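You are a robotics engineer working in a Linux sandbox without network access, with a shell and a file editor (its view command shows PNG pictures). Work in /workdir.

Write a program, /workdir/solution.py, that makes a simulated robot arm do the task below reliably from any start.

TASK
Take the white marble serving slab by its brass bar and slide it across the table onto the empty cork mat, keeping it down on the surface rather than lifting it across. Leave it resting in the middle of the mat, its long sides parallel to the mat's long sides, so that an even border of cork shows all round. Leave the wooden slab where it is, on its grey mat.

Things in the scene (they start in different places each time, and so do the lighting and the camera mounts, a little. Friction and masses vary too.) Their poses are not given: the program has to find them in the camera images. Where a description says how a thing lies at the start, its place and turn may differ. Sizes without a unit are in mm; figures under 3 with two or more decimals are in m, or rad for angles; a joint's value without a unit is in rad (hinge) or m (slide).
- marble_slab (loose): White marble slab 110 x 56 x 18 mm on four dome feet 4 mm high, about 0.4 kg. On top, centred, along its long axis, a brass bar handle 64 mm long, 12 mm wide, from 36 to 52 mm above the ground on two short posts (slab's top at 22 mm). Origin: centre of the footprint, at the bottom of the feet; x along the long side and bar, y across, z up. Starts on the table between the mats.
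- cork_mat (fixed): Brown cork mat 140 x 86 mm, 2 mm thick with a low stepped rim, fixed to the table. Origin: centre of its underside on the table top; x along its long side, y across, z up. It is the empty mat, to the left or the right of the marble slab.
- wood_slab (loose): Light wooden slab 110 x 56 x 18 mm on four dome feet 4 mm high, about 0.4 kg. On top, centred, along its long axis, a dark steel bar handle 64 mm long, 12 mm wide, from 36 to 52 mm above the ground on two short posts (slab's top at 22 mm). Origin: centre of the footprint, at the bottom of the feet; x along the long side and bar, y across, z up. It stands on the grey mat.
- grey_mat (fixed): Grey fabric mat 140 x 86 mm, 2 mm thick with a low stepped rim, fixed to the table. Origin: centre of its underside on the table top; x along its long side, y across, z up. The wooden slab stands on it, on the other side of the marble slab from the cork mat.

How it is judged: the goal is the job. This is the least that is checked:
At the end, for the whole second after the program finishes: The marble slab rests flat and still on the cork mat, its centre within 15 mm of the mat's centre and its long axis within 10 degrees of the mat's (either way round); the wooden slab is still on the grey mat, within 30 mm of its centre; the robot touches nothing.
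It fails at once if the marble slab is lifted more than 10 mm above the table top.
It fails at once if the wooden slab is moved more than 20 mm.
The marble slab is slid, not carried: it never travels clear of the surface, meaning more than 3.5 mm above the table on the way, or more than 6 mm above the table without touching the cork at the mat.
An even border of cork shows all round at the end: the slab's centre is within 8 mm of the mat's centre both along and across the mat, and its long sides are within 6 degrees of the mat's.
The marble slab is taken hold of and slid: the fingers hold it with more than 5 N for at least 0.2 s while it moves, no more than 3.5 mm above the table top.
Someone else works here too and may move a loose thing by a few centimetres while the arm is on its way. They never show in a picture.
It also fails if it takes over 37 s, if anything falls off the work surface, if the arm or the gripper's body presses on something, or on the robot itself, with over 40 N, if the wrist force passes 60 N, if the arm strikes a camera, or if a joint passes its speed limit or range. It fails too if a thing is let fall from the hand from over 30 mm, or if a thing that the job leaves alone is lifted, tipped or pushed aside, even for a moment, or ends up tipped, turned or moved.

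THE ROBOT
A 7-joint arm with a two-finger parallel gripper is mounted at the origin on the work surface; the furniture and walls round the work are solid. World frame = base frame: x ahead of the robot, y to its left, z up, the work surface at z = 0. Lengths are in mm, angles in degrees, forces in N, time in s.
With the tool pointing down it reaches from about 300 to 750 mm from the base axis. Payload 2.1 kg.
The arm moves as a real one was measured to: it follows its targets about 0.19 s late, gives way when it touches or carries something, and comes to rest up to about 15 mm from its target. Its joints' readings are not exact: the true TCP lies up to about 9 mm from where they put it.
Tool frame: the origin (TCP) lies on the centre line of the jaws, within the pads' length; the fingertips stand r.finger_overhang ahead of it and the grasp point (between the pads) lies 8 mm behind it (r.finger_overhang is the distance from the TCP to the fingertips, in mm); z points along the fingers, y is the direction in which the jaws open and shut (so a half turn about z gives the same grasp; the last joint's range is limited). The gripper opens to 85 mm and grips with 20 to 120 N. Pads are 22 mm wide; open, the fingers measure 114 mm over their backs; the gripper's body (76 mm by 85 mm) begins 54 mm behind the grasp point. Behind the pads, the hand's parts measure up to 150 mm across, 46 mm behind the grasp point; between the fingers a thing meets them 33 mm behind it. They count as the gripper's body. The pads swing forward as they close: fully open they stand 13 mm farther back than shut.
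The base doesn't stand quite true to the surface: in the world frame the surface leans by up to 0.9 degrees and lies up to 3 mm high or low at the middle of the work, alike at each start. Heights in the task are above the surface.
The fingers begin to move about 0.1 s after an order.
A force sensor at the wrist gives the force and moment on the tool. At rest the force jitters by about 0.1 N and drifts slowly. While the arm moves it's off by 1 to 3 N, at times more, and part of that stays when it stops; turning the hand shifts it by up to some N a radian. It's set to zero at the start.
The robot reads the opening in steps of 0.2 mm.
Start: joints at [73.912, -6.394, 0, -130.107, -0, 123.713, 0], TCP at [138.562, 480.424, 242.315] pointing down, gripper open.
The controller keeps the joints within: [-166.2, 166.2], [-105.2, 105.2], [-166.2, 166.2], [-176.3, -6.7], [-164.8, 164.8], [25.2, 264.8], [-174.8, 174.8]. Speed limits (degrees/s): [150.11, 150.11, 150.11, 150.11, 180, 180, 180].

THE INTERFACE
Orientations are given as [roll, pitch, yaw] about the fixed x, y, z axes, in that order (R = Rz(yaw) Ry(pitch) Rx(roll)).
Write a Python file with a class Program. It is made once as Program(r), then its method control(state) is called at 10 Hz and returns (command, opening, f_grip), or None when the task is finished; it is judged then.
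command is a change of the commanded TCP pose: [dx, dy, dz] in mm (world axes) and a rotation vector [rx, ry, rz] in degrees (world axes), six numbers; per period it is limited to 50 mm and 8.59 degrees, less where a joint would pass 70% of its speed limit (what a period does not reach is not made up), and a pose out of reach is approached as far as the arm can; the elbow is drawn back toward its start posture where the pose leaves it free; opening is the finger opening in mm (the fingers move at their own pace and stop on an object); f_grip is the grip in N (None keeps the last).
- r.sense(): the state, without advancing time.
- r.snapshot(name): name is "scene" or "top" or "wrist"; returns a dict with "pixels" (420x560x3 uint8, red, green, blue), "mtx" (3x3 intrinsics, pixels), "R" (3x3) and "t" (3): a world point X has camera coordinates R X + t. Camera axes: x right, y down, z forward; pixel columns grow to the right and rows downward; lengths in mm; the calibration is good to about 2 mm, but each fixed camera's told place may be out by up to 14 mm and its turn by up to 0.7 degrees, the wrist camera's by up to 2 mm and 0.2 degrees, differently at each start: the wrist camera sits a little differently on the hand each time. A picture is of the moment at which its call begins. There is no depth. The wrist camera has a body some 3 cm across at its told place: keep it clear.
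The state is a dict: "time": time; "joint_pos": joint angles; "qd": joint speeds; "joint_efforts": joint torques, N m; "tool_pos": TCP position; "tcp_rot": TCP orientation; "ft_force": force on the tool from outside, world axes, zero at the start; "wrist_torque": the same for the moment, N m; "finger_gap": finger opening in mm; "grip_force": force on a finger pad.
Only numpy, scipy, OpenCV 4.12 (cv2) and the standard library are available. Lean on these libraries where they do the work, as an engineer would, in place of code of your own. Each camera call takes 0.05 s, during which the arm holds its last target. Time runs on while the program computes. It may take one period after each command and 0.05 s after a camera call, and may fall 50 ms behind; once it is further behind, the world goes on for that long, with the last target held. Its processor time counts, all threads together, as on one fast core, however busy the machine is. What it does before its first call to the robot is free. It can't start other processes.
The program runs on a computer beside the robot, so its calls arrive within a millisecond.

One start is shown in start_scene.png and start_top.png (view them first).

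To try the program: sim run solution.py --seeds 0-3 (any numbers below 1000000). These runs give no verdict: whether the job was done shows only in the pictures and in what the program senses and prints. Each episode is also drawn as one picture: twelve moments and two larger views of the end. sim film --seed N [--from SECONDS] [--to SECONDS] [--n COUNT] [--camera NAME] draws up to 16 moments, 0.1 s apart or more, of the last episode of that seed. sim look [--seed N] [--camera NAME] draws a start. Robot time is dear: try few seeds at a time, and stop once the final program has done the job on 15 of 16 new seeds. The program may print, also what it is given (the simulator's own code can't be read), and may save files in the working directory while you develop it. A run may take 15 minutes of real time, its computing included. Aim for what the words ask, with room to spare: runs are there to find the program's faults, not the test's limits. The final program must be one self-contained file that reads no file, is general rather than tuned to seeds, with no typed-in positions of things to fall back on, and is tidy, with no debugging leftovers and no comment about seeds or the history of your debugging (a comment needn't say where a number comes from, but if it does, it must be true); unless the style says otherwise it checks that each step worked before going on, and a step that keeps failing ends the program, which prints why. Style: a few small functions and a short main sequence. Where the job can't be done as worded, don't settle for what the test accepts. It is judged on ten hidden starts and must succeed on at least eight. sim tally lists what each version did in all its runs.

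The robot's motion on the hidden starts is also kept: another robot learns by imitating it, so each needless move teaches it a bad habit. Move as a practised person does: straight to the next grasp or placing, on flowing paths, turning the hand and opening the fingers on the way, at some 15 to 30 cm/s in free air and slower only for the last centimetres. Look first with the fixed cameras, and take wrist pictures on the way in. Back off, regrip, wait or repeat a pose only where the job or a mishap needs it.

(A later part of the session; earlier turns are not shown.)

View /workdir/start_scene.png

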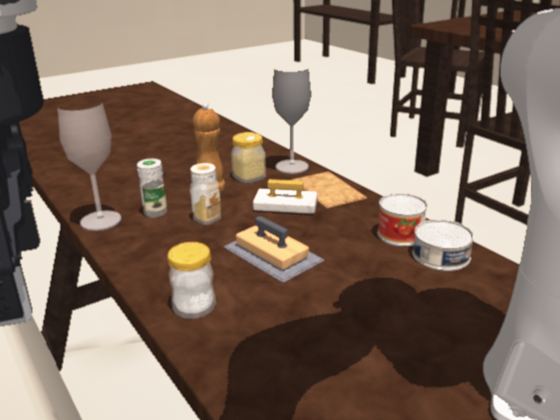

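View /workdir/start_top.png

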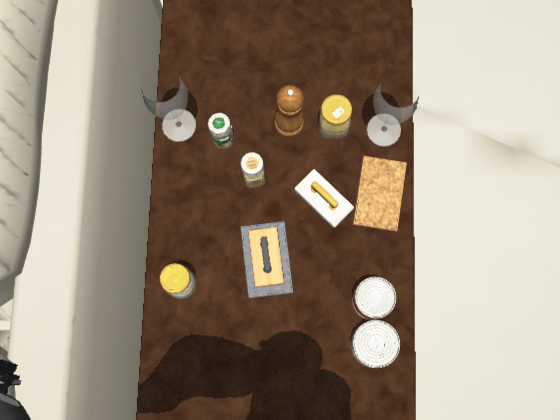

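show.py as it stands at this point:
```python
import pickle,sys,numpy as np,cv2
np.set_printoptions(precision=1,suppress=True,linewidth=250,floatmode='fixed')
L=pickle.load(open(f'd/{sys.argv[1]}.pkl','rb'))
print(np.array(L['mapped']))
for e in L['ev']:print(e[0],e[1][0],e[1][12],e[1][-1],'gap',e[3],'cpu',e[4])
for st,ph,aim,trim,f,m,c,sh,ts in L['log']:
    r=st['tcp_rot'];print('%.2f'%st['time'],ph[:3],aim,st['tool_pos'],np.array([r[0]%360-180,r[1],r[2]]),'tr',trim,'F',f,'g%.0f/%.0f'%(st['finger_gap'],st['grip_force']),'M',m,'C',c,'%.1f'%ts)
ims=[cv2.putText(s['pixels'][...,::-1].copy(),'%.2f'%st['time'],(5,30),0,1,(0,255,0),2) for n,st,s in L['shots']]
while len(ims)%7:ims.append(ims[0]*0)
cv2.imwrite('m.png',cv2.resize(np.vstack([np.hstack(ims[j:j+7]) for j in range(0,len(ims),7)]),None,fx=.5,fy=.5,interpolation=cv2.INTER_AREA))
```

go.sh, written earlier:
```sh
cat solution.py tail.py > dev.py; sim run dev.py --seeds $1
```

```bash
cd /workdir; sh go.sh 26,20 | tee out.txt; for n in $(grep -o 'log [-0-9_]*' out.txt | cut -d' ' -f2); do python3 show.py $n; done
```

```text
seed 26: ran (12.92 s, 0.53 s of it while the program computed)
  peaks (forces smoothed over 0.04 s; joint_speed as a share of its limit): {'wrist_N': 13.38, 'joint_speed': 0.21}
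  printed:
    Stopped: could not centre the slab on the mat.
    log 475_71
seed 20: ran (11.22 s, 0.53 s of it while the program computed)
  peaks (forces smoothed over 0.04 s; joint_speed as a share of its limit): {'wrist_N': 9.53, 'joint_speed': 0.27}; upsets: ['marble_slab was moved 26 mm at 2.3 s']
  printed:
    Done: 1.2 mm and 0.8 degrees off the mat's middle.
    log 493_113
seed 20 drawn, picture: /workdir/pics/film_4_20.png
seed 26 drawn, picture: /workdir/pics/film_4_26.png
2 run
[[475.9  71.8   0.0   2.5]
 [473.8 212.5   0.0   6.0]
 [503.3 -66.6  -0.0  -9.9]]
plan [475.9  71.8  42.0   2.5] [474.8 142.2  42.0   4.2] [473.8 212.5  42.0   6.0] gap 28.0 cpu 0.004009334000000031
plan [498.4  57.7  42.0   3.1] [498.0 128.4  42.0   4.5] [497.6 199.1  42.0   6.0] gap 28.0 cpu 0.0037572239999998924
0.00 rea [139.9 478.4 241.2  73.6] [138.5 480.1 241.2] [-0.0  0.1 73.9] tr [ 0.0  0.0  0.0  0.0 -0.0 -0.0] F [0.0 0.0 0.0] g85/0 M [475.9  71.8   0.0   2.5] C [473.8 212.5   0.0   6.0] -inf
0.68 rea [147.0 469.7 241.2  71.9] [138.5 480.1 241.2] [-0.0  0.1 73.9] tr [ 0.2 -0.3 -0.0  0.0 -0.0 -0.1] F [-0.1  0.0 -0.1] g85/0 M [475.9  71.8   0.0   2.5] C [473.8 212.5   0.0   6.0] -inf
0.78 rea [154.8 460.3 241.2  70.1] [138.5 480.0 241.1] [ 0.0  0.1 73.9] tr [ 1.0 -1.2  0.0  0.1 -0.0 -0.2] F [-0.3  0.5  0.4] g73/0 M [475.9  71.8   0.0   2.5] C [473.8 212.5   0.0   6.0] -inf
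0.88 rea [164.7 448.3 241.2  67.7] [140.7 478.1 239.8] [ 0.0  0.3 73.4] tr [ 1.3 -1.7  0.1  0.1 -0.0 -0.3] F [-0.3  1.0 -0.5] g59/0 M [475.9  71.8   0.0   2.5] C [473.8 212.5   0.0   6.0] -inf
0.97 rea [176.6 434.0 241.2  65.0] [147.2 472.6 237.6] [ 0.1  0.6 72.0] tr [ 1.3 -1.7  0.2  0.1 -0.0 -0.3] F [-0.1  1.3 -0.3] g48/0 M [475.9  71.8   0.0   2.5] C [473.8 212.5   0.0   6.0] -inf
1.07 rea [190.1 417.6 241.2  61.8] [157.2 463.5 235.9] [ 0.1  0.9 70.0] tr [ 1.3 -1.8  0.3  0.1 -0.0 -0.3] F [-0.5  0.1 -0.6] g48/0 M [475.9  71.8   0.0   2.5] C [473.8 212.5   0.0   6.0] -inf
1.18 rea [205.1 399.4 241.2  58.3] [169.2 451.4 235.5] [ 0.3  1.0 67.5] tr [ 1.2 -1.9  0.4  0.1 -0.1 -0.3] F [ 0.1  1.4 -0.5] g48/0 M [475.9  71.8   0.0   2.5] C [473.8 212.5   0.0   6.0] -inf
1.27 rea [221.4 379.7 241.2  54.5] [182.3 437.0 236.0] [ 0.4  1.1 64.6] tr [ 1.1 -1.9  0.5  0.1 -0.1 -0.3] F [-1.7  0.3 -0.1] g48/0 M [475.9  71.8   0.0   2.5] C [473.8 212.5   0.0   6.0] -inf
1.38 rea [238.7 358.8 241.2  50.6] [196.9 420.3 236.9] [ 0.5  1.1 61.4] tr [ 1.0 -1.9  0.6  0.1 -0.1 -0.3] F [-1.1  2.8 -0.4] g48/0 M [475.9  71.8   0.0   2.5] C [473.8 212.5   0.0   6.0] -inf
1.48 rea [256.9 336.8 241.2  46.4] [212.7 401.5 237.7] [ 0.4  1.0 57.9] tr [ 0.9 -2.0  0.6  0.2 -0.1 -0.3] F [ 0.5 -0.3 -0.4] g48/0 M [475.9  71.8   0.0   2.5] C [473.8 212.5   0.0   6.0] -inf
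1.57 rea [275.6 314.2 240.9  42.2] [229.7 381.1 238.3] [ 0.4  1.0 54.1] tr [ 0.9 -2.0  0.6  0.2 -0.1 -0.3] F [-0.7  0.3  0.6] g48/0 M [475.9  71.8   0.0   2.5] C [473.8 212.5   0.0   6.0] -inf
1.68 rea [294.7 291.1 239.1  37.9] [247.5 359.3 238.6] [ 0.4  0.9 50.2] tr [ 0.8 -2.0  0.7  0.2 -0.1 -0.3] F [-0.7  0.9 -0.6] g48/0 M [475.9  71.8   0.0   2.5] C [473.8 212.5   0.0   6.0] -inf
1.77 rea [313.9 267.8 235.7  33.6] [266.0 336.6 238.8] [ 0.4  0.8 46.0] tr [ 0.7 -2.0  0.7  0.2 -0.1 -0.3] F [ 0.8  1.3 -0.3] g48/0 M [475.9  71.8   0.0   2.5] C [473.8 212.5   0.0   6.0] -inf
1.88 rea [333.1 244.6 230.8  29.3] [284.5 312.8 238.4] [ 0.4  0.8 41.8] tr [ 0.6 -2.0  0.7  0.2 -0.1 -0.3] F [-2.6 -0.1  0.0] g48/0 M [475.9  71.8   0.0   2.5] C [473.8 212.5   0.0   6.0] -inf
2.02 rea [361.2 210.6 221.0  23.2] [310.0 277.6 236.1] [ 0.4  1.0 36.0] tr [ 0.6 -2.0  0.7  0.2 -0.1 -0.3] F [ 1.3 -0.3  0.2] g48/0 M [475.9  71.8   0.0   2.5] C [473.8 212.5   0.0   6.0] -inf
2.12 rea [379.1 188.9 213.1  19.3] [323.3 259.0 233.8] [ 0.4  1.0 32.6] tr [ 0.6 -2.0  0.7  0.2 -0.1 -0.3] F [-1.3  1.4  2.6] g48/0 M [475.9  71.8   0.0   2.5] C [473.8 212.5   0.0   6.0] -inf
2.27 rea [404.4 158.3 199.4  14.1] [348.9 225.0 227.3] [ 0.5  0.7 26.3] tr [ 0.6 -2.0  0.7  0.2 -0.1 -0.3] F [ 1.5 -0.7 -0.1] g48/0 M [475.9  71.8   0.0   2.5] C [473.8 212.5   0.0   6.0] -inf
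2.38 rea [425.1 134.4 189.4  11.0] [364.6 203.1 222.1] [ 0.7  0.5 22.6] tr [ 0.6 -2.0  0.6  0.2 -0.2 -0.3] F [-0.4  0.2  0.5] g48/0 M [491.5  56.3   0.0   2.5] C [489.4 197.0   0.0   6.0] -inf
2.52 rea [449.2 106.0 173.2   7.1] [389.8 169.2 209.6] [ 1.0  0.2 16.6] tr [ 0.7 -2.0  0.6  0.2 -0.2 -0.3] F [ 0.4  1.0 -1.7] g48/0 M [491.5  56.3   0.0   2.5] C [489.4 197.0   0.0   6.0] -inf
2.62 rea [463.1  89.7 161.9   5.1] [404.0 148.3 199.4] [ 0.9  0.1 13.3] tr [ 0.8 -2.1  0.5  0.1 -0.2 -0.3] F [ 1.2 -0.8  0.3] g48/0 M [491.5  56.3   0.0   2.5] C [489.4 197.0   0.0   6.0] -inf
2.77 rea [478.4  71.7 144.5   3.1] [429.6 114.9 183.4] [ 0.3 -0.1  8.5] tr [ 1.0 -2.1  0.4  0.1 -0.2 -0.3] F [ 1.0 -0.6 -0.3] g48/0 M [491.5  56.3   0.0   2.5] C [489.4 197.0   0.0   6.0] -inf
2.88 rea [487.8  63.4 136.6   2.6] [443.6  97.1 172.9] [ 0.1 -0.1  6.2] tr [ 1.3 -2.0  0.3  0.1 -0.2 -0.3] F [-0.0  0.2  0.1] g48/0 M [497.1  56.8  17.7   2.6] C [494.5 195.6   0.0   6.0] 2.9
3.02 rea [494.2  57.5 122.7   2.6] [462.5  76.0 155.6] [ 0.1 -0.1  3.5] tr [ 1.7 -2.0  0.1  0.1 -0.2 -0.3] F [-0.2 -0.8 -1.1] g48/0 M [497.1  56.8  17.7   2.6] C [494.5 195.6   0.0   6.0] 2.9
3.12 rea [496.5  56.9 109.4   2.9] [471.8  66.0 144.8] [-0.1  0.1  2.5] tr [ 2.3 -1.9 -0.1  0.1 -0.2 -0.3] F [-0.4 -0.7 -0.0] g48/0 M [499.7  56.3   1.3   3.4] C [496.2 196.7   0.0   6.0] 3.1
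3.27 rea [497.8  56.7  92.4   3.1] [483.5  56.0 130.0] [-0.2  0.2  1.9] tr [ 2.7 -1.7 -0.2  0.2 -0.2 -0.3] F [ 1.5  0.2 -0.7] g48/0 M [499.7  56.3   1.3   3.4] C [496.2 196.7   0.0   6.0] 3.1
3.38 rea [498.4  56.8  81.2   3.1] [488.2  52.8 120.3] [-0.3  0.2  1.9] tr [ 3.0 -1.5 -0.4  0.2 -0.2 -0.2] F [0.5 0.0 0.4] g48/0 M [499.2  56.9  -0.3   3.1] C [497.3 197.7   0.0   6.0] 3.4
3.52 rea [498.7  56.8  67.3   3.1] [491.7  53.0 102.4] [-0.3  0.2  2.2] tr [ 3.4 -1.3 -0.7  0.2 -0.2 -0.2] F [ 1.0 -0.7 -1.3] g48/0 M [499.2  56.9  -0.3   3.1] C [497.3 197.7   0.0   6.0] 3.4
3.62 rea [498.6  57.0  59.5   3.1] [492.4  53.6  90.8] [-0.4  0.3  2.4] tr [ 3.8 -1.1 -1.0  0.2 -0.2 -0.2] F [-0.5  0.1  0.1] g48/0 M [498.5  57.3   0.3   3.1] C [497.6 199.1   0.0   6.0] 3.6
3.77 rea [498.6  57.1  50.5   3.1] [493.3  54.6  74.2] [-0.4  0.4  2.5] tr [ 4.2 -0.9 -1.2  0.3 -0.2 -0.1] F [ 0.5  0.5 -0.7] g48/0 M [498.5  57.3   0.3   3.1] C [497.6 199.1   0.0   6.0] 3.6
3.88 rea [498.5  57.4  46.1   3.1] [493.7  54.6  65.2] [-0.5  0.4  2.6] tr [ 4.8 -0.6 -1.4  0.3 -0.3 -0.0] F [-0.7  0.5  0.5] g48/0 M [498.4  57.7   0.2   3.1] C [497.6 199.1   0.0   6.0] 3.9
4.03 rea [498.5  57.5  42.7   3.1] [494.6  54.8  54.1] [-0.5  0.4  2.6] tr [ 5.4 -0.2 -1.5  0.4 -0.3  0.0] F [ 0.7 -0.4 -0.6] g48/0 M [498.4  57.7   0.2   3.1] C [497.6 199.1   0.0   6.0] 3.9
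4.12 rea [498.4  57.7  42.3   3.1] [495.1  54.8  48.7] [-0.5  0.4  2.7] tr [ 6.1  0.2 -1.6  0.5 -0.4  0.1] F [ 0.0 -0.4 -0.3] g48/0 M [498.2  58.0   0.2   3.1] C [497.6 199.1   0.0   6.0] 4.1
4.28 gri [498.4  57.7  42.3   3.1] [496.2  55.3  43.3] [-0.4  0.4  2.7] tr [ 6.5  0.6 -1.5  0.6 -0.5  0.2] F [0.0 0.0 0.0] g48/0 M [498.2  58.0   0.2   3.1] C [497.6 199.1   0.0   6.0] 4.1
4.38 gri [498.4  57.7  42.3   3.1] [496.8  55.7  41.6] [-0.4  0.3  2.8] tr [ 6.8  1.0 -1.3  0.6 -0.6  0.2] F [-0.6 -0.1  0.8] g48/0 M [498.2  58.0   0.2   3.1] C [497.6 199.1   0.0   6.0] 4.1
4.47 gri [498.4  57.7  42.3   3.1] [497.6  56.5  41.2] [-0.2  0.3  2.8] tr [ 7.0  1.2 -1.1  0.7 -0.6  0.3] F [-0.2  0.0 -0.1] g35/0 M [498.2  58.0   0.2   3.1] C [497.6 199.1   0.0   6.0] 4.1
4.58 gri [498.4  57.7  42.3   3.1] [498.3  57.2  41.3] [-0.1  0.2  2.8] tr [ 7.0  1.3 -0.9  0.7 -0.6  0.3] F [-0.3  0.1  0.1] g20/0 M [498.2  58.0   0.2   3.1] C [497.6 199.1   0.0   6.0] 4.1
4.67 sli [498.4  59.0  42.3   3.1] [498.9  58.1  41.5] [0.1 0.1 2.8] tr [ 6.9  1.3 -1.3  0.7 -0.7  0.4] F [-1.5 -0.2  1.5] g11/63 M [498.3  57.9   0.4   2.8] C [497.6 199.1   0.0   6.0] 4.1
4.83 sli [498.3  65.5  42.3   3.2] [499.1  58.0  41.3] [0.3 0.1 2.8] tr [ 6.8  1.2 -1.3  0.6 -0.7  0.4] F [-3.8 -0.3  5.7] g11/64 M [498.3  57.9   0.4   2.8] C [497.6 199.1   0.0   6.0] 4.1
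4.92 sli [498.3  72.4  42.3   3.4] [499.1  58.1  41.3] [0.4 0.1 2.8] tr [ 6.7  1.2 -1.4  0.6 -0.7  0.5] F [-3.5 -1.8  5.8] g11/64 M [498.4  58.0   0.6   2.8] C [497.6 199.1   0.0   6.0] 4.1
5.08 sli [498.3  85.7  42.3   3.6] [499.1  58.5  41.3] [0.4 0.1 2.8] tr [ 6.6  1.7 -1.3  0.6 -0.7  0.5] F [-3.7 -4.4  6.3] g11/64 M [498.4  58.0   0.6   2.8] C [497.6 199.1   0.0   6.0] 4.1
5.17 sli [498.3  96.2  42.3   3.9] [499.3  59.3  41.4] [0.4 0.1 3.1] tr [ 6.5  2.3 -1.7  0.5 -0.7  0.5] F [-1.3 -4.7  2.5] g11/63 M [498.6  59.0   0.6   2.9] C [497.6 199.1   0.0   6.0] 4.1
5.33 sli [498.3 113.4  42.3   4.3] [499.2  70.7  41.6] [0.5 0.0 3.9] tr [ 6.5  2.9 -2.2  0.5 -0.7  0.5] F [-0.1 -3.3  0.3] g11/63 M [498.6  59.0   0.6   2.9] C [497.6 199.1   0.0   6.0] 4.1
5.42 sli [498.3 125.4  42.3   4.5] [498.9  80.9  41.6] [ 0.6 -0.0  4.2] tr [ 6.5  3.4 -2.8  0.5 -0.7  0.5] F [-0.7 -3.1  0.5] g11/63 M [498.3  80.8   0.9   4.2] C [497.6 199.1   0.0   6.0] 4.1
5.58 sli [498.3 143.5  42.3   4.9] [499.0  98.4  41.7] [ 0.6 -0.1  4.7] tr [ 6.4  3.9 -3.3  0.4 -0.7  0.4] F [-1.3 -3.4  1.3] g11/63 M [498.3  80.8   0.9   4.2] C [497.6 199.1   0.0   6.0] 4.1
5.67 sli [498.2 155.1  42.3   5.1] [499.2 109.4  41.7] [ 0.6 -0.3  5.0] tr [ 6.4  4.4 -3.7  0.4 -0.7  0.4] F [-1.2 -4.7  1.4] g11/63 M [498.8 109.4   0.9   5.0] C [497.6 199.1   0.0   6.0] 4.1
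5.83 sli [498.1 171.1  42.3   5.5] [499.9 127.6  41.8] [ 0.5 -0.5  5.4] tr [ 6.3  4.9 -4.1  0.4 -0.7  0.4] F [-0.1 -5.1  2.2] g11/63 M [498.8 109.4   0.9   5.0] C [497.6 199.1   0.0   6.0] 4.1
5.92 sli [498.0 180.4  42.3   5.6] [500.3 138.6  41.8] [ 0.4 -0.7  5.7] tr [ 6.2  5.5 -4.4  0.4 -0.7  0.3] F [-1.1 -4.8  2.7] g11/63 M [500.0 138.4   0.7   5.9] C [497.6 199.1   0.0   6.0] 4.1
6.08 sli [497.9 191.4  42.3   5.8] [501.6 148.0  43.2] [ 0.0 -0.9  6.1] tr [ 5.9  6.8 -4.7  0.4 -0.6  0.3] F [-1.2 -7.9  3.4] g11/63 M [500.0 138.4   0.7   5.9] C [497.6 199.1   0.0   6.0] 4.1
6.17 sli [497.8 196.4  42.3   5.8] [502.4 157.7  43.5] [ 0.2 -1.1  6.2] tr [ 5.5  8.6 -5.0  0.3 -0.5  0.2] F [-0.5 -6.5  3.4] g11/63 M [502.4 157.4   2.3   6.4] C [497.6 199.1   0.0   6.0] 4.1
6.33 sli [497.7 199.3  42.3   5.8] [503.2 174.8  43.5] [ 0.3 -1.2  6.6] tr [ 4.7 10.5 -5.0  0.3 -0.3  0.1] F [ 0.1 -6.4  6.0] g11/64 M [502.4 157.4   2.3   6.4] C [497.6 199.1   0.0   6.0] 4.1
6.42 sli [497.6 199.4  42.3   5.8] [503.4 182.6  43.8] [ 0.2 -1.2  6.7] tr [ 3.7 12.6 -5.1  0.2 -0.1 -0.1] F [ 0.7 -5.8  4.9] g11/64 M [503.5 182.2   2.8   7.0] C [497.6 199.1   0.0   6.0] 4.1
6.58 sli [497.6 199.4  42.3   5.7] [503.2 191.6  43.8] [ 0.2 -1.1  6.6] tr [ 2.6 14.0 -5.1  0.1  0.1 -0.2] F [-0.3 -5.3  5.4] g11/64 M [503.5 182.2   2.8   7.0] C [497.6 199.1   0.0   6.0] 4.1
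6.67 sli [497.0 200.7  42.3   5.9] [503.0 195.1  43.8] [ 0.2 -1.0  6.4] tr [ 1.5 14.8 -5.2  0.1  0.3 -0.3] F [ 0.0 -5.1  5.4] g11/64 M [503.0 194.8   2.6   6.6] C [496.0 202.3   4.2   6.3] 4.1
6.83 sli [496.6 201.4  42.3   5.9] [502.8 197.7  43.8] [ 0.2 -0.8  6.1] tr [ 0.5 15.2 -5.3  0.0  0.5 -0.4] F [ 0.7 -5.3  5.4] g11/64 M [503.0 194.8   2.6   6.6] C [496.0 202.3   4.2   6.3] 4.1
6.92 sli [496.4 201.9  42.3   6.0] [502.6 198.9  43.8] [ 0.2 -0.8  6.0] tr [-0.6 15.4 -5.4 -0.1  0.6 -0.4] F [ 0.9 -5.3  5.0] g11/64 M [502.5 198.6   2.7   6.1] C [496.1 202.3   3.8   6.3] 4.1
7.08 sli [496.3 202.2  42.3   6.0] [502.1 201.1  43.8] [ 0.2 -0.7  5.9] tr [-1.6 15.4 -5.4 -0.1  0.8 -0.4] F [ 1.6 -5.2  5.2] g11/64 M [502.5 198.6   2.7   6.1] C [496.1 202.3   3.8   6.3] 4.1
7.17 sli [496.2 202.3  42.3   6.1] [501.7 202.3  43.8] [ 0.2 -0.7  5.9] tr [-2.7 15.3 -5.5 -0.2  0.9 -0.4] F [ 1.5 -5.0  5.1] g11/64 M [501.7 202.0   2.6   6.1] C [496.0 202.3   3.7   6.3] 4.1
7.33 sli [496.1 202.4  42.3   6.1] [501.2 203.7  43.8] [ 0.2 -0.6  5.9] tr [-3.6 15.0 -5.7 -0.2  1.0 -0.4] F [ 1.8 -5.0  4.7] g11/64 M [501.7 202.0   2.6   6.1] C [496.0 202.3   3.7   6.3] 4.1
7.42 sli [496.1 202.5  42.3   6.0] [500.9 204.4  43.8] [ 0.2 -0.6  5.9] tr [-4.6 14.5 -5.8 -0.3  1.1 -0.4] F [ 2.0 -4.5  4.8] g11/63 M [500.8 204.1   2.7   6.2] C [496.0 202.3   3.7   6.3] 4.1
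7.58 sli [496.1 202.5  42.3   6.0] [500.5 205.1  43.8] [ 0.2 -0.6  6.0] tr [-5.5 14.0 -5.9 -0.3  1.2 -0.4] F [ 2.2 -4.4  4.9] g11/64 M [500.8 204.1   2.7   6.2] C [496.0 202.3   3.7   6.3] 4.1
7.67 sli [496.1 202.5  42.3   6.1] [500.4 205.3  43.8] [ 0.2 -0.6  6.0] tr [-6.3 13.4 -6.0 -0.4  1.3 -0.3] F [ 2.7 -4.2  4.9] g11/64 M [500.3 205.0   2.7   6.2] C [496.1 202.2   3.8   6.4] 4.1
7.83 sli [496.1 202.5  42.3   6.1] [500.2 205.5  43.8] [ 0.1 -0.6  6.0] tr [-7.1 12.8 -6.1 -0.4  1.5 -0.3] F [ 2.9 -3.9  5.0] g11/64 M [500.3 205.0   2.7   6.2] C [496.1 202.2   3.8   6.4] 4.1
7.92 sli [496.1 202.5  42.3   6.1] [500.1 205.6  43.7] [ 0.1 -0.5  6.0] tr [-7.9 12.2 -6.2 -0.4  1.6 -0.3] F [ 3.2 -3.8  5.0] g11/64 M [500.1 205.4   2.6   6.2] C [496.0 202.2   3.6   6.2] 4.1
8.07 sli [496.0 202.5  42.3   6.0] [500.0 205.7  43.7] [ 0.1 -0.5  6.0] tr [-8.7 11.5 -6.3 -0.5  1.7 -0.3] F [ 3.5 -3.9  5.1] g11/64 M [500.1 205.4   2.6   6.2] C [496.0 202.2   3.6   6.2] 4.1
8.18 sli [496.0 202.4  42.3   6.0] [499.9 205.7  43.7] [ 0.1 -0.5  6.0] tr [-9.5 10.9 -6.4 -0.5  1.8 -0.3] F [ 3.7 -3.7  5.2] g11/64 M [499.9 205.5   2.6   6.3] C [496.0 202.2   3.6   6.3] 4.1
8.32 sli [496.0 202.4  42.3   6.0] [499.9 205.7  43.7] [ 0.1 -0.5  6.0] tr [-10.2  10.2  -6.4  -0.5   1.9  -0.3] F [ 3.9 -3.6  5.3] g11/64 M [499.9 205.5   2.6   6.3] C [496.0 202.2   3.6   6.3] 4.1
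8.43 sli [496.0 202.5  42.3   6.0] [499.9 205.7  43.7] [ 0.1 -0.5  6.1] tr [-11.0   9.6  -6.5  -0.5   2.0  -0.3] F [ 4.2 -3.4  5.4] g11/64 M [499.9 205.5   2.6   6.3] C [495.9 202.2   3.6   6.3] 4.1
8.57 sli [495.9 202.5  42.3   6.0] [499.8 205.7  43.7] [ 0.0 -0.5  6.1] tr [-11.8   8.9  -6.6  -0.6   2.1  -0.3] F [ 4.4 -3.4  5.5] g11/64 M [499.9 205.5   2.6   6.3] C [495.9 202.2   3.6   6.3] 4.1
8.68 sli [495.9 202.5  42.3   6.0] [499.8 205.7  43.7] [ 0.0 -0.5  6.1] tr [-12.6   8.3  -6.6  -0.6   2.2  -0.3] F [ 4.7 -3.2  5.6] g11/64 M [499.9 205.5   2.4   6.3] C [495.9 202.2   3.6   6.3] 4.1
8.82 sli [495.8 202.5  42.3   6.0] [499.8 205.7  43.7] [ 0.1 -0.5  6.1] tr [-13.3   7.6  -6.6  -0.6   2.3  -0.3] F [ 4.8 -3.0  5.7] g11/64 M [499.9 205.5   2.4   6.3] C [495.9 202.2   3.6   6.3] 4.1
8.93 sli [495.8 202.4  42.3   6.1] [499.8 205.6  43.6] [ 0.1 -0.5  6.0] tr [-14.1   7.0  -6.6  -0.6   2.4  -0.3] F [ 4.9 -2.8  6.0] g11/64 M [499.8 205.4   2.2   6.2] C [495.8 202.2   3.4   6.3] 4.1
9.07 sli [495.8 202.4  42.3   6.1] [499.8 205.6  43.6] [ 0.1 -0.5  6.0] tr [-14.9   6.4  -6.6  -0.7   2.5  -0.3] F [ 5.1 -2.6  6.1] g11/64 M [499.8 205.4   2.2   6.2] C [495.8 202.2   3.4   6.3] 4.1
9.18 sli [495.8 202.4  42.3   6.1] [499.7 205.6  43.6] [ 0.1 -0.5  6.0] tr [-15.7   5.8  -6.6  -0.7   2.5  -0.3] F [ 5.3 -2.4  6.3] g11/64 M [499.9 205.4   2.2   6.2] C [495.8 202.2   3.4   6.3] 4.1
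< truncated lines 92-120 >
...f
1.07 rea [196.6 420.2 241.2  76.4] [157.8 464.6 236.1] [ 0.2  0.8 74.2] tr [ 1.5 -1.7  0.3  0.1 -0.0  0.1] F [0.3 1.1 0.8] g48/0 M [493.8 113.7   0.0 -92.3] C [ 467.1 -149.8   -0.0    0.9] -inf
1.18 rea [213.4 402.8 241.2  77.1] [171.4 453.0 235.7] [ 0.4  0.9 74.5] tr [ 1.5 -1.8  0.4  0.1 -0.1  0.1] F [-0.1  1.7 -0.1] g48/0 M [493.8 113.7   0.0 -92.3] C [ 467.1 -149.8   -0.0    0.9] -inf
1.27 rea [231.6 384.1 241.2  77.9] [186.8 438.9 236.2] [ 0.5  1.0 75.0] tr [ 1.4 -1.9  0.5  0.1 -0.1  0.1] F [-2.2  0.8 -0.9] g48/0 M [493.8 113.7   0.0 -92.3] C [ 467.1 -149.8   -0.0    0.9] -inf
1.38 rea [250.8 364.2 241.2  78.7] [203.4 422.7 237.0] [ 0.5  0.9 75.6] tr [ 1.3 -1.9  0.5  0.1 -0.1  0.1] F [0.7 0.6 0.1] g48/0 M [493.8 113.7   0.0 -92.3] C [ 467.1 -149.8   -0.0    0.9] -inf
1.48 rea [270.9 343.5 241.2  79.5] [221.1 404.7 237.8] [ 0.5  0.8 76.3] tr [ 1.2 -1.9  0.6  0.1 -0.1  0.1] F [-0.6 -0.2  0.9] g48/0 M [493.8 113.7   0.0 -92.3] C [ 467.1 -149.8   -0.0    0.9] -inf
1.57 rea [291.5 322.2 240.4  80.4] [239.9 385.1 238.4] [ 0.5  0.7 77.0] tr [ 1.1 -1.9  0.6  0.2 -0.1  0.2] F [-0.5 -0.5  0.1] g48/0 M [493.8 113.7   0.0 -92.3] C [ 467.1 -149.8   -0.0    0.9] -inf
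1.68 rea [312.5 300.6 237.7  81.2] [259.5 364.4 238.8] [ 0.6  0.7 77.8] tr [ 1.1 -1.9  0.6  0.2 -0.1  0.2] F [-0.5 -1.0 -1.4] g48/0 M [493.8 113.7   0.0 -92.3] C [ 467.1 -149.8   -0.0    0.9] -inf
1.77 rea [333.5 278.9 233.4  82.1] [279.7 342.6 238.9] [ 0.6  0.6 78.6] tr [ 1.0 -1.9  0.6  0.2 -0.1  0.2] F [-0.5  1.8 -0.0] g48/0 M [493.8 113.7   0.0 -92.3] C [ 467.1 -149.8   -0.0    0.9] -inf
1.88 rea [357.1 260.2 227.5  82.9] [299.8 320.0 238.1] [ 0.7  0.5 79.4] tr [ 0.9 -1.9  0.6  0.2 -0.1  0.2] F [0.9 2.7 0.7] g48/0 M [505.4 124.6   0.0 -92.3] C [ 478.8 -138.9   -0.0    0.9] -inf
2.02 rea [389.7 231.2 216.4  84.1] [328.1 287.4 234.8] [ 0.9  0.5 80.5] tr [ 0.9 -1.9  0.7  0.2 -0.1  0.2] F [ 1.5 -0.7  0.9] g48/0 M [505.4 124.6   0.0 -92.3] C [ 478.8 -138.9   -0.0    0.9] -inf
2.12 rea [410.7 213.2 207.6  84.9] [342.8 271.0 232.5] [ 1.0  0.1 81.2] tr [ 0.9 -1.9  0.6  0.2 -0.1  0.2] F [-0.1  0.0  0.1] g48/0 M [506.3 125.2   0.9 -92.4] C [ 478.7 -139.6   -0.0    0.9] 2.1
2.27 rea [438.8 187.5 192.6  85.8] [371.1 242.5 224.6] [ 0.8 -0.6 82.7] tr [ 1.0 -1.9  0.6  0.2 -0.1  0.2] F [ 1.7 -1.3  0.8] g48/0 M [506.3 125.2   0.9 -92.4] C [ 478.7 -139.6   -0.0    0.9] 2.1
2.38 rea [448.2 177.1 182.3  86.4] [388.8 222.8 216.5] [ 0.7 -0.7 83.4] tr [ 1.1 -1.9  0.5  0.1 -0.1  0.2] F [-0.7  1.5  1.6] g48/0 M [482.2 139.2   5.1 -92.4] C [ 478.4 -140.1   -0.0    0.9] 2.4
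2.52 rea [463.3 160.6 165.6  87.1] [418.6 192.7 202.0] [ 0.2 -0.5 84.8] tr [ 1.3 -1.8  0.4  0.1 -0.1  0.2] F [ 0.4 -0.8 -0.7] g48/0 M [482.2 139.2   5.1 -92.4] C [ 478.4 -140.1   -0.0    0.9] 2.4
2.62 rea [470.4 151.6 154.1  87.4] [433.2 177.6 192.0] [ 0.2 -0.2 85.3] tr [ 1.6 -1.7  0.3  0.1 -0.1  0.3] F [ 0.2 -0.5  0.2] g48/0 M [481.2 137.7   5.4 -92.3] C [ 477.9 -140.8   -0.0    0.9] 2.6
2.77 rea [479.4 141.4 136.6  87.6] [449.5 162.0 174.9] [ 0.2 -0.1 86.3] tr [ 1.9 -1.6  0.2  0.1 -0.2  0.3] F [ 0.3  0.6 -0.2] g48/0 M [481.2 137.7   5.4 -92.3] C [ 477.9 -140.8   -0.0    0.9] 2.6
2.88 rea [482.0 137.6 124.7  87.7] [457.4 153.8 163.8] [ 0.3  0.0 86.7] tr [ 2.2 -1.5  0.1  0.1 -0.2  0.3] F [0.6 1.0 0.6] g48/0 M [480.7 136.8   4.1 -92.1] C [ 477.1 -141.8   -0.0    0.9] 2.9
3.02 rea [482.1 136.6 107.6  87.8] [468.1 142.4 146.0] [ 0.3 -0.0 87.2] tr [ 2.6 -1.4 -0.1  0.1 -0.2  0.3] F [ 0.2 -1.0 -0.1] g48/0 M [480.7 136.8   4.1 -92.1] C [ 477.1 -141.8   -0.0    0.9] 2.9
3.12 rea [481.4 136.7  96.6  87.8] [473.1 135.8 134.7] [ 0.4  0.1 87.3] tr [ 3.0 -1.2 -0.3  0.1 -0.2  0.3] F [ 0.3 -0.5  1.1] g48/0 M [480.2 136.7   4.0 -92.1] C [ 477.1 -141.8   -0.0    0.9] 3.1
3.27 rea [480.9 136.7  81.5  87.9] [477.1 131.7 116.9] [ 0.4  0.2 87.5] tr [ 3.3 -0.9 -0.5  0.1 -0.2  0.4] F [ 0.4 -0.4 -0.3] g48/0 M [480.2 136.7   4.0 -92.1] C [ 477.1 -141.8   -0.0    0.9] 3.1
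3.38 rea [480.4 136.9  72.1  87.9] [477.9 131.8 106.1] [ 0.4  0.4 87.6] tr [ 3.5 -0.6 -0.8  0.2 -0.2  0.4] F [-0.3  0.1  0.1] g48/0 M [479.7 137.2   2.6 -92.1] C [ 477.1 -141.8   -0.0    0.9] 3.4
3.52 rea [480.1 137.0  60.3  87.9] [478.6 134.0  90.0] [ 0.4  0.4 87.8] tr [ 3.7 -0.4 -1.0  0.2 -0.3  0.4] F [-0.0 -0.3 -0.5] g48/0 M [479.7 137.2   2.6 -92.1] C [ 477.1 -141.8   -0.0    0.9] 3.4
3.62 rea [479.8 137.4  53.6  87.9] [478.6 134.6  80.3] [ 0.4  0.5 87.8] tr [ 3.9 -0.2 -1.3  0.2 -0.3  0.4] F [ 0.6 -0.6  0.0] g48/0 M [479.3 137.8   1.6 -92.1] C [ 477.1 -141.8   -0.0    0.9] 3.6
3.77 rea [479.6 137.6  46.8  87.9] [478.8 135.3  66.5] [ 0.4  0.4 87.9] tr [ 4.0 -0.0 -1.6  0.3 -0.4  0.4] F [0.3 0.2 0.7] g48/0 M [479.3 137.8   1.6 -92.1] C [ 477.1 -141.8   -0.0    0.9] 3.6
3.88 rea [479.4 137.6  44.7  87.9] [478.6 135.1  58.8] [ 0.4  0.5 87.9] tr [ 4.2  0.3 -1.8  0.4 -0.4  0.4] F [0.0 0.0 0.6] g48/0 M [479.1 137.7   2.4 -92.1] C [ 477.1 -141.8   -0.0    0.9] 3.9
4.03 rea [479.3 137.7  44.3  87.9] [478.4 135.4  49.4] [ 0.4  0.5 87.9] tr [ 4.4  0.7 -1.9  0.4 -0.5  0.4] F [ 0.3  0.3 -0.5] g48/0 M [479.1 137.7   2.4 -92.1] C [ 477.1 -141.8   -0.0    0.9] 3.9
4.12 gri [479.3 137.7  44.3  87.9] [478.3 135.4  45.3] [ 0.4  0.5 87.9] tr [ 4.7  1.1 -1.8  0.5 -0.6  0.4] F [0.0 0.0 0.0] g48/0 M [479.0 138.3   2.5 -92.1] C [ 477.1 -141.8   -0.0    0.9] 4.1
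4.28 gri [479.3 137.7  44.3  87.9] [478.4 136.0  42.7] [ 0.3  0.3 87.9] tr [ 4.9  1.4 -1.5  0.6 -0.6  0.4] F [-0.1  0.1  0.2] g48/0 M [479.0 138.3   2.5 -92.1] C [ 477.1 -141.8   -0.0    0.9] 4.1
4.38 gri [479.3 137.7  44.3  87.9] [478.7 136.5  42.5] [ 0.3  0.2 87.9] tr [ 5.0  1.7 -1.1  0.6 -0.7  0.4] F [-0.1  0.1  0.5] g35/0 M [479.0 138.3   2.5 -92.1] C [ 477.1 -141.8   -0.0    0.9] 4.1
4.47 gri [479.3 137.7  44.3  87.9] [479.0 137.1  42.3] [ 0.2  0.1 87.8] tr [ 5.0  1.8 -0.7  0.6 -0.7  0.4] F [-0.0  0.4  0.7] g20/0 M [479.0 138.3   2.5 -92.1] C [ 477.1 -141.8   -0.0    0.9] 4.1
4.58 sli [479.3 137.0  44.3  87.7] [479.3 137.4  42.3] [ 0.2 -0.1 87.8] tr [ 5.0  1.8 -0.9  0.6 -0.8  0.4] F [-2.0 -0.3  4.5] g11/62 M [478.9 138.5   2.1  87.8] C [ 477.1 -141.8   -0.0    0.9] 4.1
4.72 sli [479.4 133.8  44.3  86.8] [479.3 137.4  42.3] [ 0.3 -0.3 87.7] tr [ 5.0  1.9 -1.0  0.6 -0.8  0.4] F [-1.7 -1.0  4.7] g11/62 M [478.9 138.5   2.1  87.8] C [ 477.1 -141.8   -0.0    0.9] 4.1
4.83 sli [479.5 130.2  44.3  85.7] [479.3 137.3  42.3] [ 0.3 -0.4 87.6] tr [ 5.0  1.9 -1.1  0.5 -0.9  0.5] F [-1.6 -0.4  4.7] g11/62 M [478.9 138.3   2.1  88.0] C [ 477.1 -141.8   -0.0    0.9] 4.1
4.97 sli [479.6 122.8  44.3  83.6] [479.5 137.2  42.3] [ 0.3 -0.5 87.5] tr [ 5.0  1.6 -1.3  0.4 -0.9  0.4] F [-1.9  1.5  4.4] g11/62 M [478.9 138.3   2.1  88.0] C [ 477.1 -141.8   -0.0    0.9] 4.1
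5.08 sli [479.8 116.7  44.3  81.8] [479.8 136.9  42.3] [ 0.3 -0.6 87.2] tr [ 4.9  1.0 -1.5  0.4 -0.9  0.3] F [-1.6  2.8  4.4] g11/62 M [479.4 137.9   2.1  87.4] C [ 477.1 -141.8   -0.0    0.9] 4.1
5.22 sli [480.0 106.0  44.3  78.7] [481.3 135.1  42.6] [ 0.1 -0.7 85.4] tr [ 4.7 -0.0 -1.8  0.3 -0.9  0.2] F [-1.0  4.2  2.7] g11/62 M [479.4 137.9   2.1  87.4] C [ 477.1 -141.8   -0.0    0.9] 4.1
5.33 sli [480.2  97.9  44.3  76.3] [482.7 131.3  42.6] [ 0.1 -0.7 84.0] tr [ 4.5 -1.0 -2.3  0.2 -0.9  0.1] F [0.0 2.9 1.3] g11/62 M [482.4 132.8   2.1  84.1] C [ 477.1 -141.8   -0.0    0.9] 4.1
5.47 sli [480.3  84.4  44.3  72.4] [485.5 120.9  42.5] [-0.0 -0.7 80.9] tr [ 4.1 -1.9 -2.5  0.2 -0.9 -0.0] F [-1.1  4.4  3.3] g11/62 M [482.4 132.8   2.1  84.1] C [ 477.1 -141.8   -0.0    0.9] 4.1
5.58 sli [480.4  74.8  44.3  69.5] [487.3 114.2  42.4] [-0.1 -0.8 78.9] tr [ 3.6 -2.7 -2.7  0.1 -0.9 -0.1] F [-0.5  5.9  3.8] g11/62 M [487.2 115.6   1.9  79.0] C [ 477.1 -141.8   -0.0    0.9] 4.1
5.72 sli [480.4  59.4  44.3  64.8] [489.6 102.3  42.3] [-0.3 -0.8 74.9] tr [ 3.1 -3.5 -3.0  0.1 -0.9 -0.2] F [0.0 5.7 3.8] g11/62 M [487.2 115.6   1.9  79.0] C [ 477.1 -141.8   -0.0    0.9] 4.1
5.83 sli [480.3  48.7  44.3  61.5] [490.4  93.5  42.3] [-0.3 -0.8 72.4] tr [ 2.5 -4.2 -3.2  0.0 -0.9 -0.3] F [1.6 6.5 3.4] g11/62 M [490.6  94.9   1.6  72.5] C [ 477.1 -141.8   -0.0    0.9] 4.1
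5.97 sli [480.1  32.2  44.3  56.4] [491.2  76.4  42.2] [-0.4 -0.7 67.7] tr [ 1.9 -4.8 -3.4  0.0 -0.8 -0.3] F [1.1 5.2 4.1] g11/62 M [490.6  94.9   1.6  72.5] C [ 477.1 -141.8   -0.0    0.9] 4.1
6.08 sli [479.9  20.9  44.3  52.8] [491.1  65.1  42.0] [-0.4 -0.6 64.8] tr [ 1.4 -5.4 -3.7  0.0 -0.8 -0.4] F [1.6 5.4 3.2] g11/62 M [491.4  66.5   1.2  64.7] C [ 477.1 -141.8   -0.0    0.9] 4.1
6.22 sli [479.5   3.8  44.3  47.4] [490.7  46.3  41.9] [-0.4 -0.5 59.4] tr [ 0.9 -5.8 -3.8 -0.0 -0.8 -0.5] F [1.9 5.6 4.3] g11/62 M [491.4  66.5   1.2  64.7] C [ 477.1 -141.8   -0.0    0.9] 4.1
6.33 sli [479.2  -7.7  44.3  43.7] [490.1  34.8  41.8] [-0.4 -0.4 56.3] tr [ 0.4 -6.2 -4.0 -0.0 -0.7 -0.6] F [1.6 5.6 4.2] g11/62 M [490.6  36.0   0.9  56.3] C [ 477.1 -141.8   -0.0    0.9] 4.1
6.47 sli [478.8 -24.9  44.3  38.3] [489.2  16.2  41.7] [-0.4 -0.4 50.6] tr [-0.0 -6.5 -4.3 -0.0 -0.7 -0.6] F [1.6 3.9 2.8] g11/62 M [490.6  36.0   0.9  56.3] C [ 477.1 -141.8   -0.0    0.9] 4.1
6.58 sli [478.5 -36.2  44.3  34.7] [488.4   4.9  41.6] [-0.3 -0.4 47.2] tr [-0.5 -6.8 -4.7 -0.0 -0.7 -0.7] F [1.7 4.7 2.2] g11/62 M [489.0   6.0   0.8  46.9] C [ 477.1 -141.8   -0.0    0.9] 4.1
6.72 sli [478.2 -52.8  44.3  29.5] [487.5 -13.2  41.5] [-0.3 -0.4 41.3] tr [-0.9 -7.1 -4.9 -0.0 -0.7 -0.8] F [1.1 6.0 3.9] g11/62 M [489.0   6.0   0.8  46.9] C [ 477.1 -141.8   -0.0    0.9] 4.1
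6.83 sli [476.2 -62.9  44.3  26.2] [486.8 -24.0  41.5] [-0.2 -0.4 38.0] tr [-1.3 -7.5 -5.2 -0.0 -0.6 -0.8] F [1.8 6.0 3.5] g11/62 M [487.4 -23.0   1.0  37.7] C [ 470.9 -139.7    3.3    1.0] 4.1
6.97 sli [474.5 -77.7  44.3  21.4] [485.1 -42.1  41.5] [-0.2 -0.5 32.4] tr [-1.7 -7.8 -5.4 -0.0 -0.6 -0.9] F [1.5 3.3 3.8] g11/62 M [487.4 -23.0   1.0  37.7] C [ 470.9 -139.7    3.3    1.0] 4.1
7.08 sli [473.4 -87.2  44.3  18.4] [483.7 -53.1  41.4] [-0.1 -0.5 29.2] tr [-2.1 -8.0 -5.7 -0.0 -0.6 -1.0] F [2.4 5.5 3.3] g11/62 M [484.5 -52.3   0.8  28.9] C [ 470.7 -140.3    2.6    1.0] 4.1
7.22 sli [ 472.3 -100.4   44.3   14.2] [482.1 -67.7  42.0] [-0.0 -0.6 23.9] tr [-2.5 -8.4 -5.8 -0.1 -0.5 -1.0] F [4.3 9.0 4.4] g11/62 M [484.5 -52.3   0.8  28.9] C [ 470.7 -140.3    2.6    1.0] 4.1
7.33 sli [ 471.4 -108.7   44.3   11.6] [481.9 -72.7  42.8] [ 0.1 -0.8 21.1] tr [-3.0 -9.0 -6.0 -0.1 -0.5 -1.1] F [3.9 7.5 4.6] g11/62 M [483.1 -71.7   2.1  21.0] C [ 470.4 -140.9    2.0    1.0] 4.1
7.47 sli [ 470.5 -119.5   44.3    8.1] [479.9 -86.8  43.2] [ 0.1 -0.9 16.5] tr [-3.6 -9.8 -6.2 -0.1 -0.4 -1.2] F [3.3 4.6 4.1] g11/62 M [483.1 -71.7   2.1  21.0] C [ 470.4 -140.9    2.0    1.0] 4.1
7.58 sli [ 470.0 -125.6   44.3    6.1] [477.6 -98.2  43.3] [ 0.0 -0.8 13.8] tr [ -4.1 -10.3  -6.6  -0.1  -0.4  -1.3] F [3.5 3.6 1.6] g11/62 M [478.9 -97.4   2.5  13.8] C [ 470.4 -140.9    2.0    1.0] 4.1
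7.72 sli [ 469.5 -133.1   44.3    3.7] [ 473.8 -114.8   43.3] [ 0.0 -0.8  9.6] tr [ -4.5 -10.4  -7.0  -0.1  -0.3  -1.3] F [2.3 3.6 2.3] g11/62 M [478.9 -97.4   2.5  13.8] C [ 470.4 -140.9    2.0    1.0] 4.1
7.83 sli [ 469.2 -136.8   44.3    2.5] [ 471.8 -122.5   43.2] [ 0.0 -0.8  7.5] tr [ -4.6 -10.5  -7.3  -0.2  -0.2  -1.4] F [2.8 4.5 3.0] g11/62 M [ 473.3 -121.9    2.4    7.4] C [ 470.4 -140.9    2.0    1.0] 4.1
7.97 sli [ 469.0 -140.4   44.3    1.4] [ 469.4 -131.3   43.2] [ 0.1 -0.8  4.5] tr [ -4.6 -10.3  -7.5  -0.2  -0.0  -1.4] F [2.8 4.2 3.3] g11/62 M [ 473.3 -121.9    2.4    7.4] C [ 470.4 -140.9    2.0    1.0] 4.1
8.07 sli [ 468.9 -141.3   44.3    1.1] [ 468.3 -135.3   43.1] [ 0.1 -0.8  3.1] tr [ -4.4 -10.3  -7.8  -0.2   0.1  -1.3] F [3.1 3.8 3.5] g11/62 M [ 469.8 -134.8    2.3    2.9] C [ 470.4 -140.9    2.0    1.0] 4.1
8.22 sli [ 468.9 -141.4   44.3    1.1] [ 466.9 -140.0   43.1] [ 0.1 -0.8  1.3] tr [ -4.0 -10.1  -8.0  -0.2   0.2  -1.3] F [3.4 3.9 3.6] g11/62 M [ 469.8 -134.8    2.3    2.9] C [ 470.4 -140.9    2.0    1.0] 4.1
8.32 sli [ 468.6 -141.5   44.3    1.1] [ 466.7 -141.4   43.0] [ 0.2 -0.8  0.6] tr [ -3.5 -10.0  -8.2  -0.3   0.4  -1.1] F [2.3 3.9 3.9] g11/62 M [ 468.2 -140.9    2.3    0.5] C [ 469.7 -141.2    1.0    1.0] 4.1
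8.47 sli [ 468.4 -141.6   44.3    1.2] [ 466.9 -141.7   42.9] [ 0.3 -0.8  0.2] tr [ -3.1 -10.0  -8.3  -0.3   0.6  -0.9] F [1.7 3.5 5.0] g11/62 M [ 468.2 -140.9    2.3    0.5] C [ 469.7 -141.2    1.0    1.0] 4.1
8.57 rel [ 467.0 -141.8   42.7    0.2] [ 467.0 -141.8   42.7] [ 0.3 -0.8  0.2] tr [-0.9 -3.0 -2.5 -0.4  0.7 -0.9] F [1.2 3.5 5.5] g11/62 M [ 468.6 -141.2    1.6    0.0] C [ 469.7 -141.2    1.1    1.0] 4.1
8.72 rel [ 467.0 -141.8   42.7    0.2] [ 467.2 -141.6   42.5] [ 0.2 -0.7  0.2] tr [-1.0 -3.0 -2.5 -0.4  0.9 -1.0] F [0.1 3.5 7.1] g11/63 M [ 468.6 -141.2    1.6    0.0] C [ 469.7 -141.2    1.1    1.0] 4.1
8.82 rel [ 467.0 -141.8   45.5    0.2] [ 466.3 -142.6   41.7] [-0.1 -0.5 -0.0] tr [-0.8 -2.9 -2.3 -0.4  1.0 -0.9] F [ 0.1 -0.1  0.5] g24/0 M [ 468.6 -141.2    1.6    0.0] C [ 469.7 -141.2    1.1    1.0] 4.1
8.93 rel [ 467.0 -141.8   52.6    0.2] [ 465.3 -143.3   40.6] [-0.3 -0.2 -0.3] tr [-0.6 -2.6 -1.9 -0.4  1.0 -0.8] F [0.4 0.0 0.6] g39/0 M [ 468.6 -141.2    1.6    0.0] C [ 469.7 -141.2    1.1    1.0] 4.1
9.03 rel [ 467.0 -141.8   62.7    0.2] [ 465.1 -143.3   40.4] [-0.5 -0.1 -0.4] tr [-0.4 -2.4 -1.7 -0.3  1.0 -0.8] F [0.7 0.1 0.4] g48/0 M [ 468.6 -141.2    1.6    0.0] C [ 469.7 -141.2    1.1    1.0] 4.1
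9.12 rel [ 467.0 -141.8   74.2    0.2] [ 465.7 -143.6   41.0] [-0.6  0.1 -0.4] tr [-0.3 -2.3 -1.4 -0.3  1.0 -0.7] F [ 0.8 -0.2 -0.4] g48/0 M [ 468.6 -141.2    1.6    0.0] C [ 469.7 -141.2    1.1    1.0] 4.1
9.22 rel [ 467.0 -141.8   85.8    0.2] [ 467.0 -144.1   44.2] [-0.7  0.4 -0.3] tr [-0.3 -2.2 -0.9 -0.3  1.0 -0.7] F [ 0.9  0.7 -0.5] g48/0 M [ 468.6 -141.2    1.6    0.0] C [ 469.7 -141.2    1.1    1.0] 4.1
9.32 rel [ 467.0 -141.8   95.9    0.2] [ 468.7 -144.4   51.5] [-0.7  0.5 -0.3] tr [-0.4 -2.1 -0.3 -0.2  1.0 -0.7] F [ 0.6  0.1 -0.1] g48/0 M [ 468.6 -141.2    1.6    0.0] C [ 469.7 -141.2    1.1    1.0] 4.1
9.43 rel [ 467.0 -141.8  103.0    0.2] [ 470.3 -144.5   62.4] [-0.6  0.6 -0.2] tr [-0.6 -1.9  0.4 -0.2  0.9 -0.7] F [0.9 0.1 0.6] g48/0 M [ 468.6 -141.2    1.6    0.0] C [ 469.7 -141.2    1.1    1.0] 4.1
9.53 rel [ 467.0 -141.8  105.7    0.2] [ 471.4 -144.3   75.2] [-0.4  0.4 -0.2] tr [-1.0 -1.6  1.5 -0.1  0.9 -0.6] F [ 1.1 -1.0  0.9] g48/0 M [ 468.6 -141.2    1.6    0.0] C [ 469.7 -141.2    1.1    1.0] 4.1
9.62 rel [ 467.0 -141.8  105.7    0.2] [ 471.8 -144.0   87.4] [-0.3  0.3 -0.2] tr [-1.8 -1.3  2.9 -0.1  0.8 -0.6] F [0.9 0.2 0.8] g48/0 M [ 468.6 -141.2    1.6    0.0] C [ 469.7 -141.2    1.1    1.0] 4.1
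9.72 rel [ 467.0 -141.8  105.7    0.2] [ 471.9 -143.8   96.9] [-0.1  0.1 -0.2] tr [-2.8 -0.9  4.1 -0.1  0.8 -0.5] F [ 0.5 -0.6  1.4] g48/0 M [ 468.6 -141.2    1.6    0.0] C [ 469.7 -141.2    1.1    1.0] 4.1
9.82 - [ 467.0 -141.8  105.7    0.2] [ 471.9 -143.7  102.6] [-0.0 -0.1 -0.2] tr [-2.8 -0.9  4.1 -0.1  0.8 -0.5] F [0.4 0.3 1.2] g48/0 M [ 468.7 -141.7    0.8   -0.0] C [ 469.8 -142.2    1.2    0.8] 4.1
```

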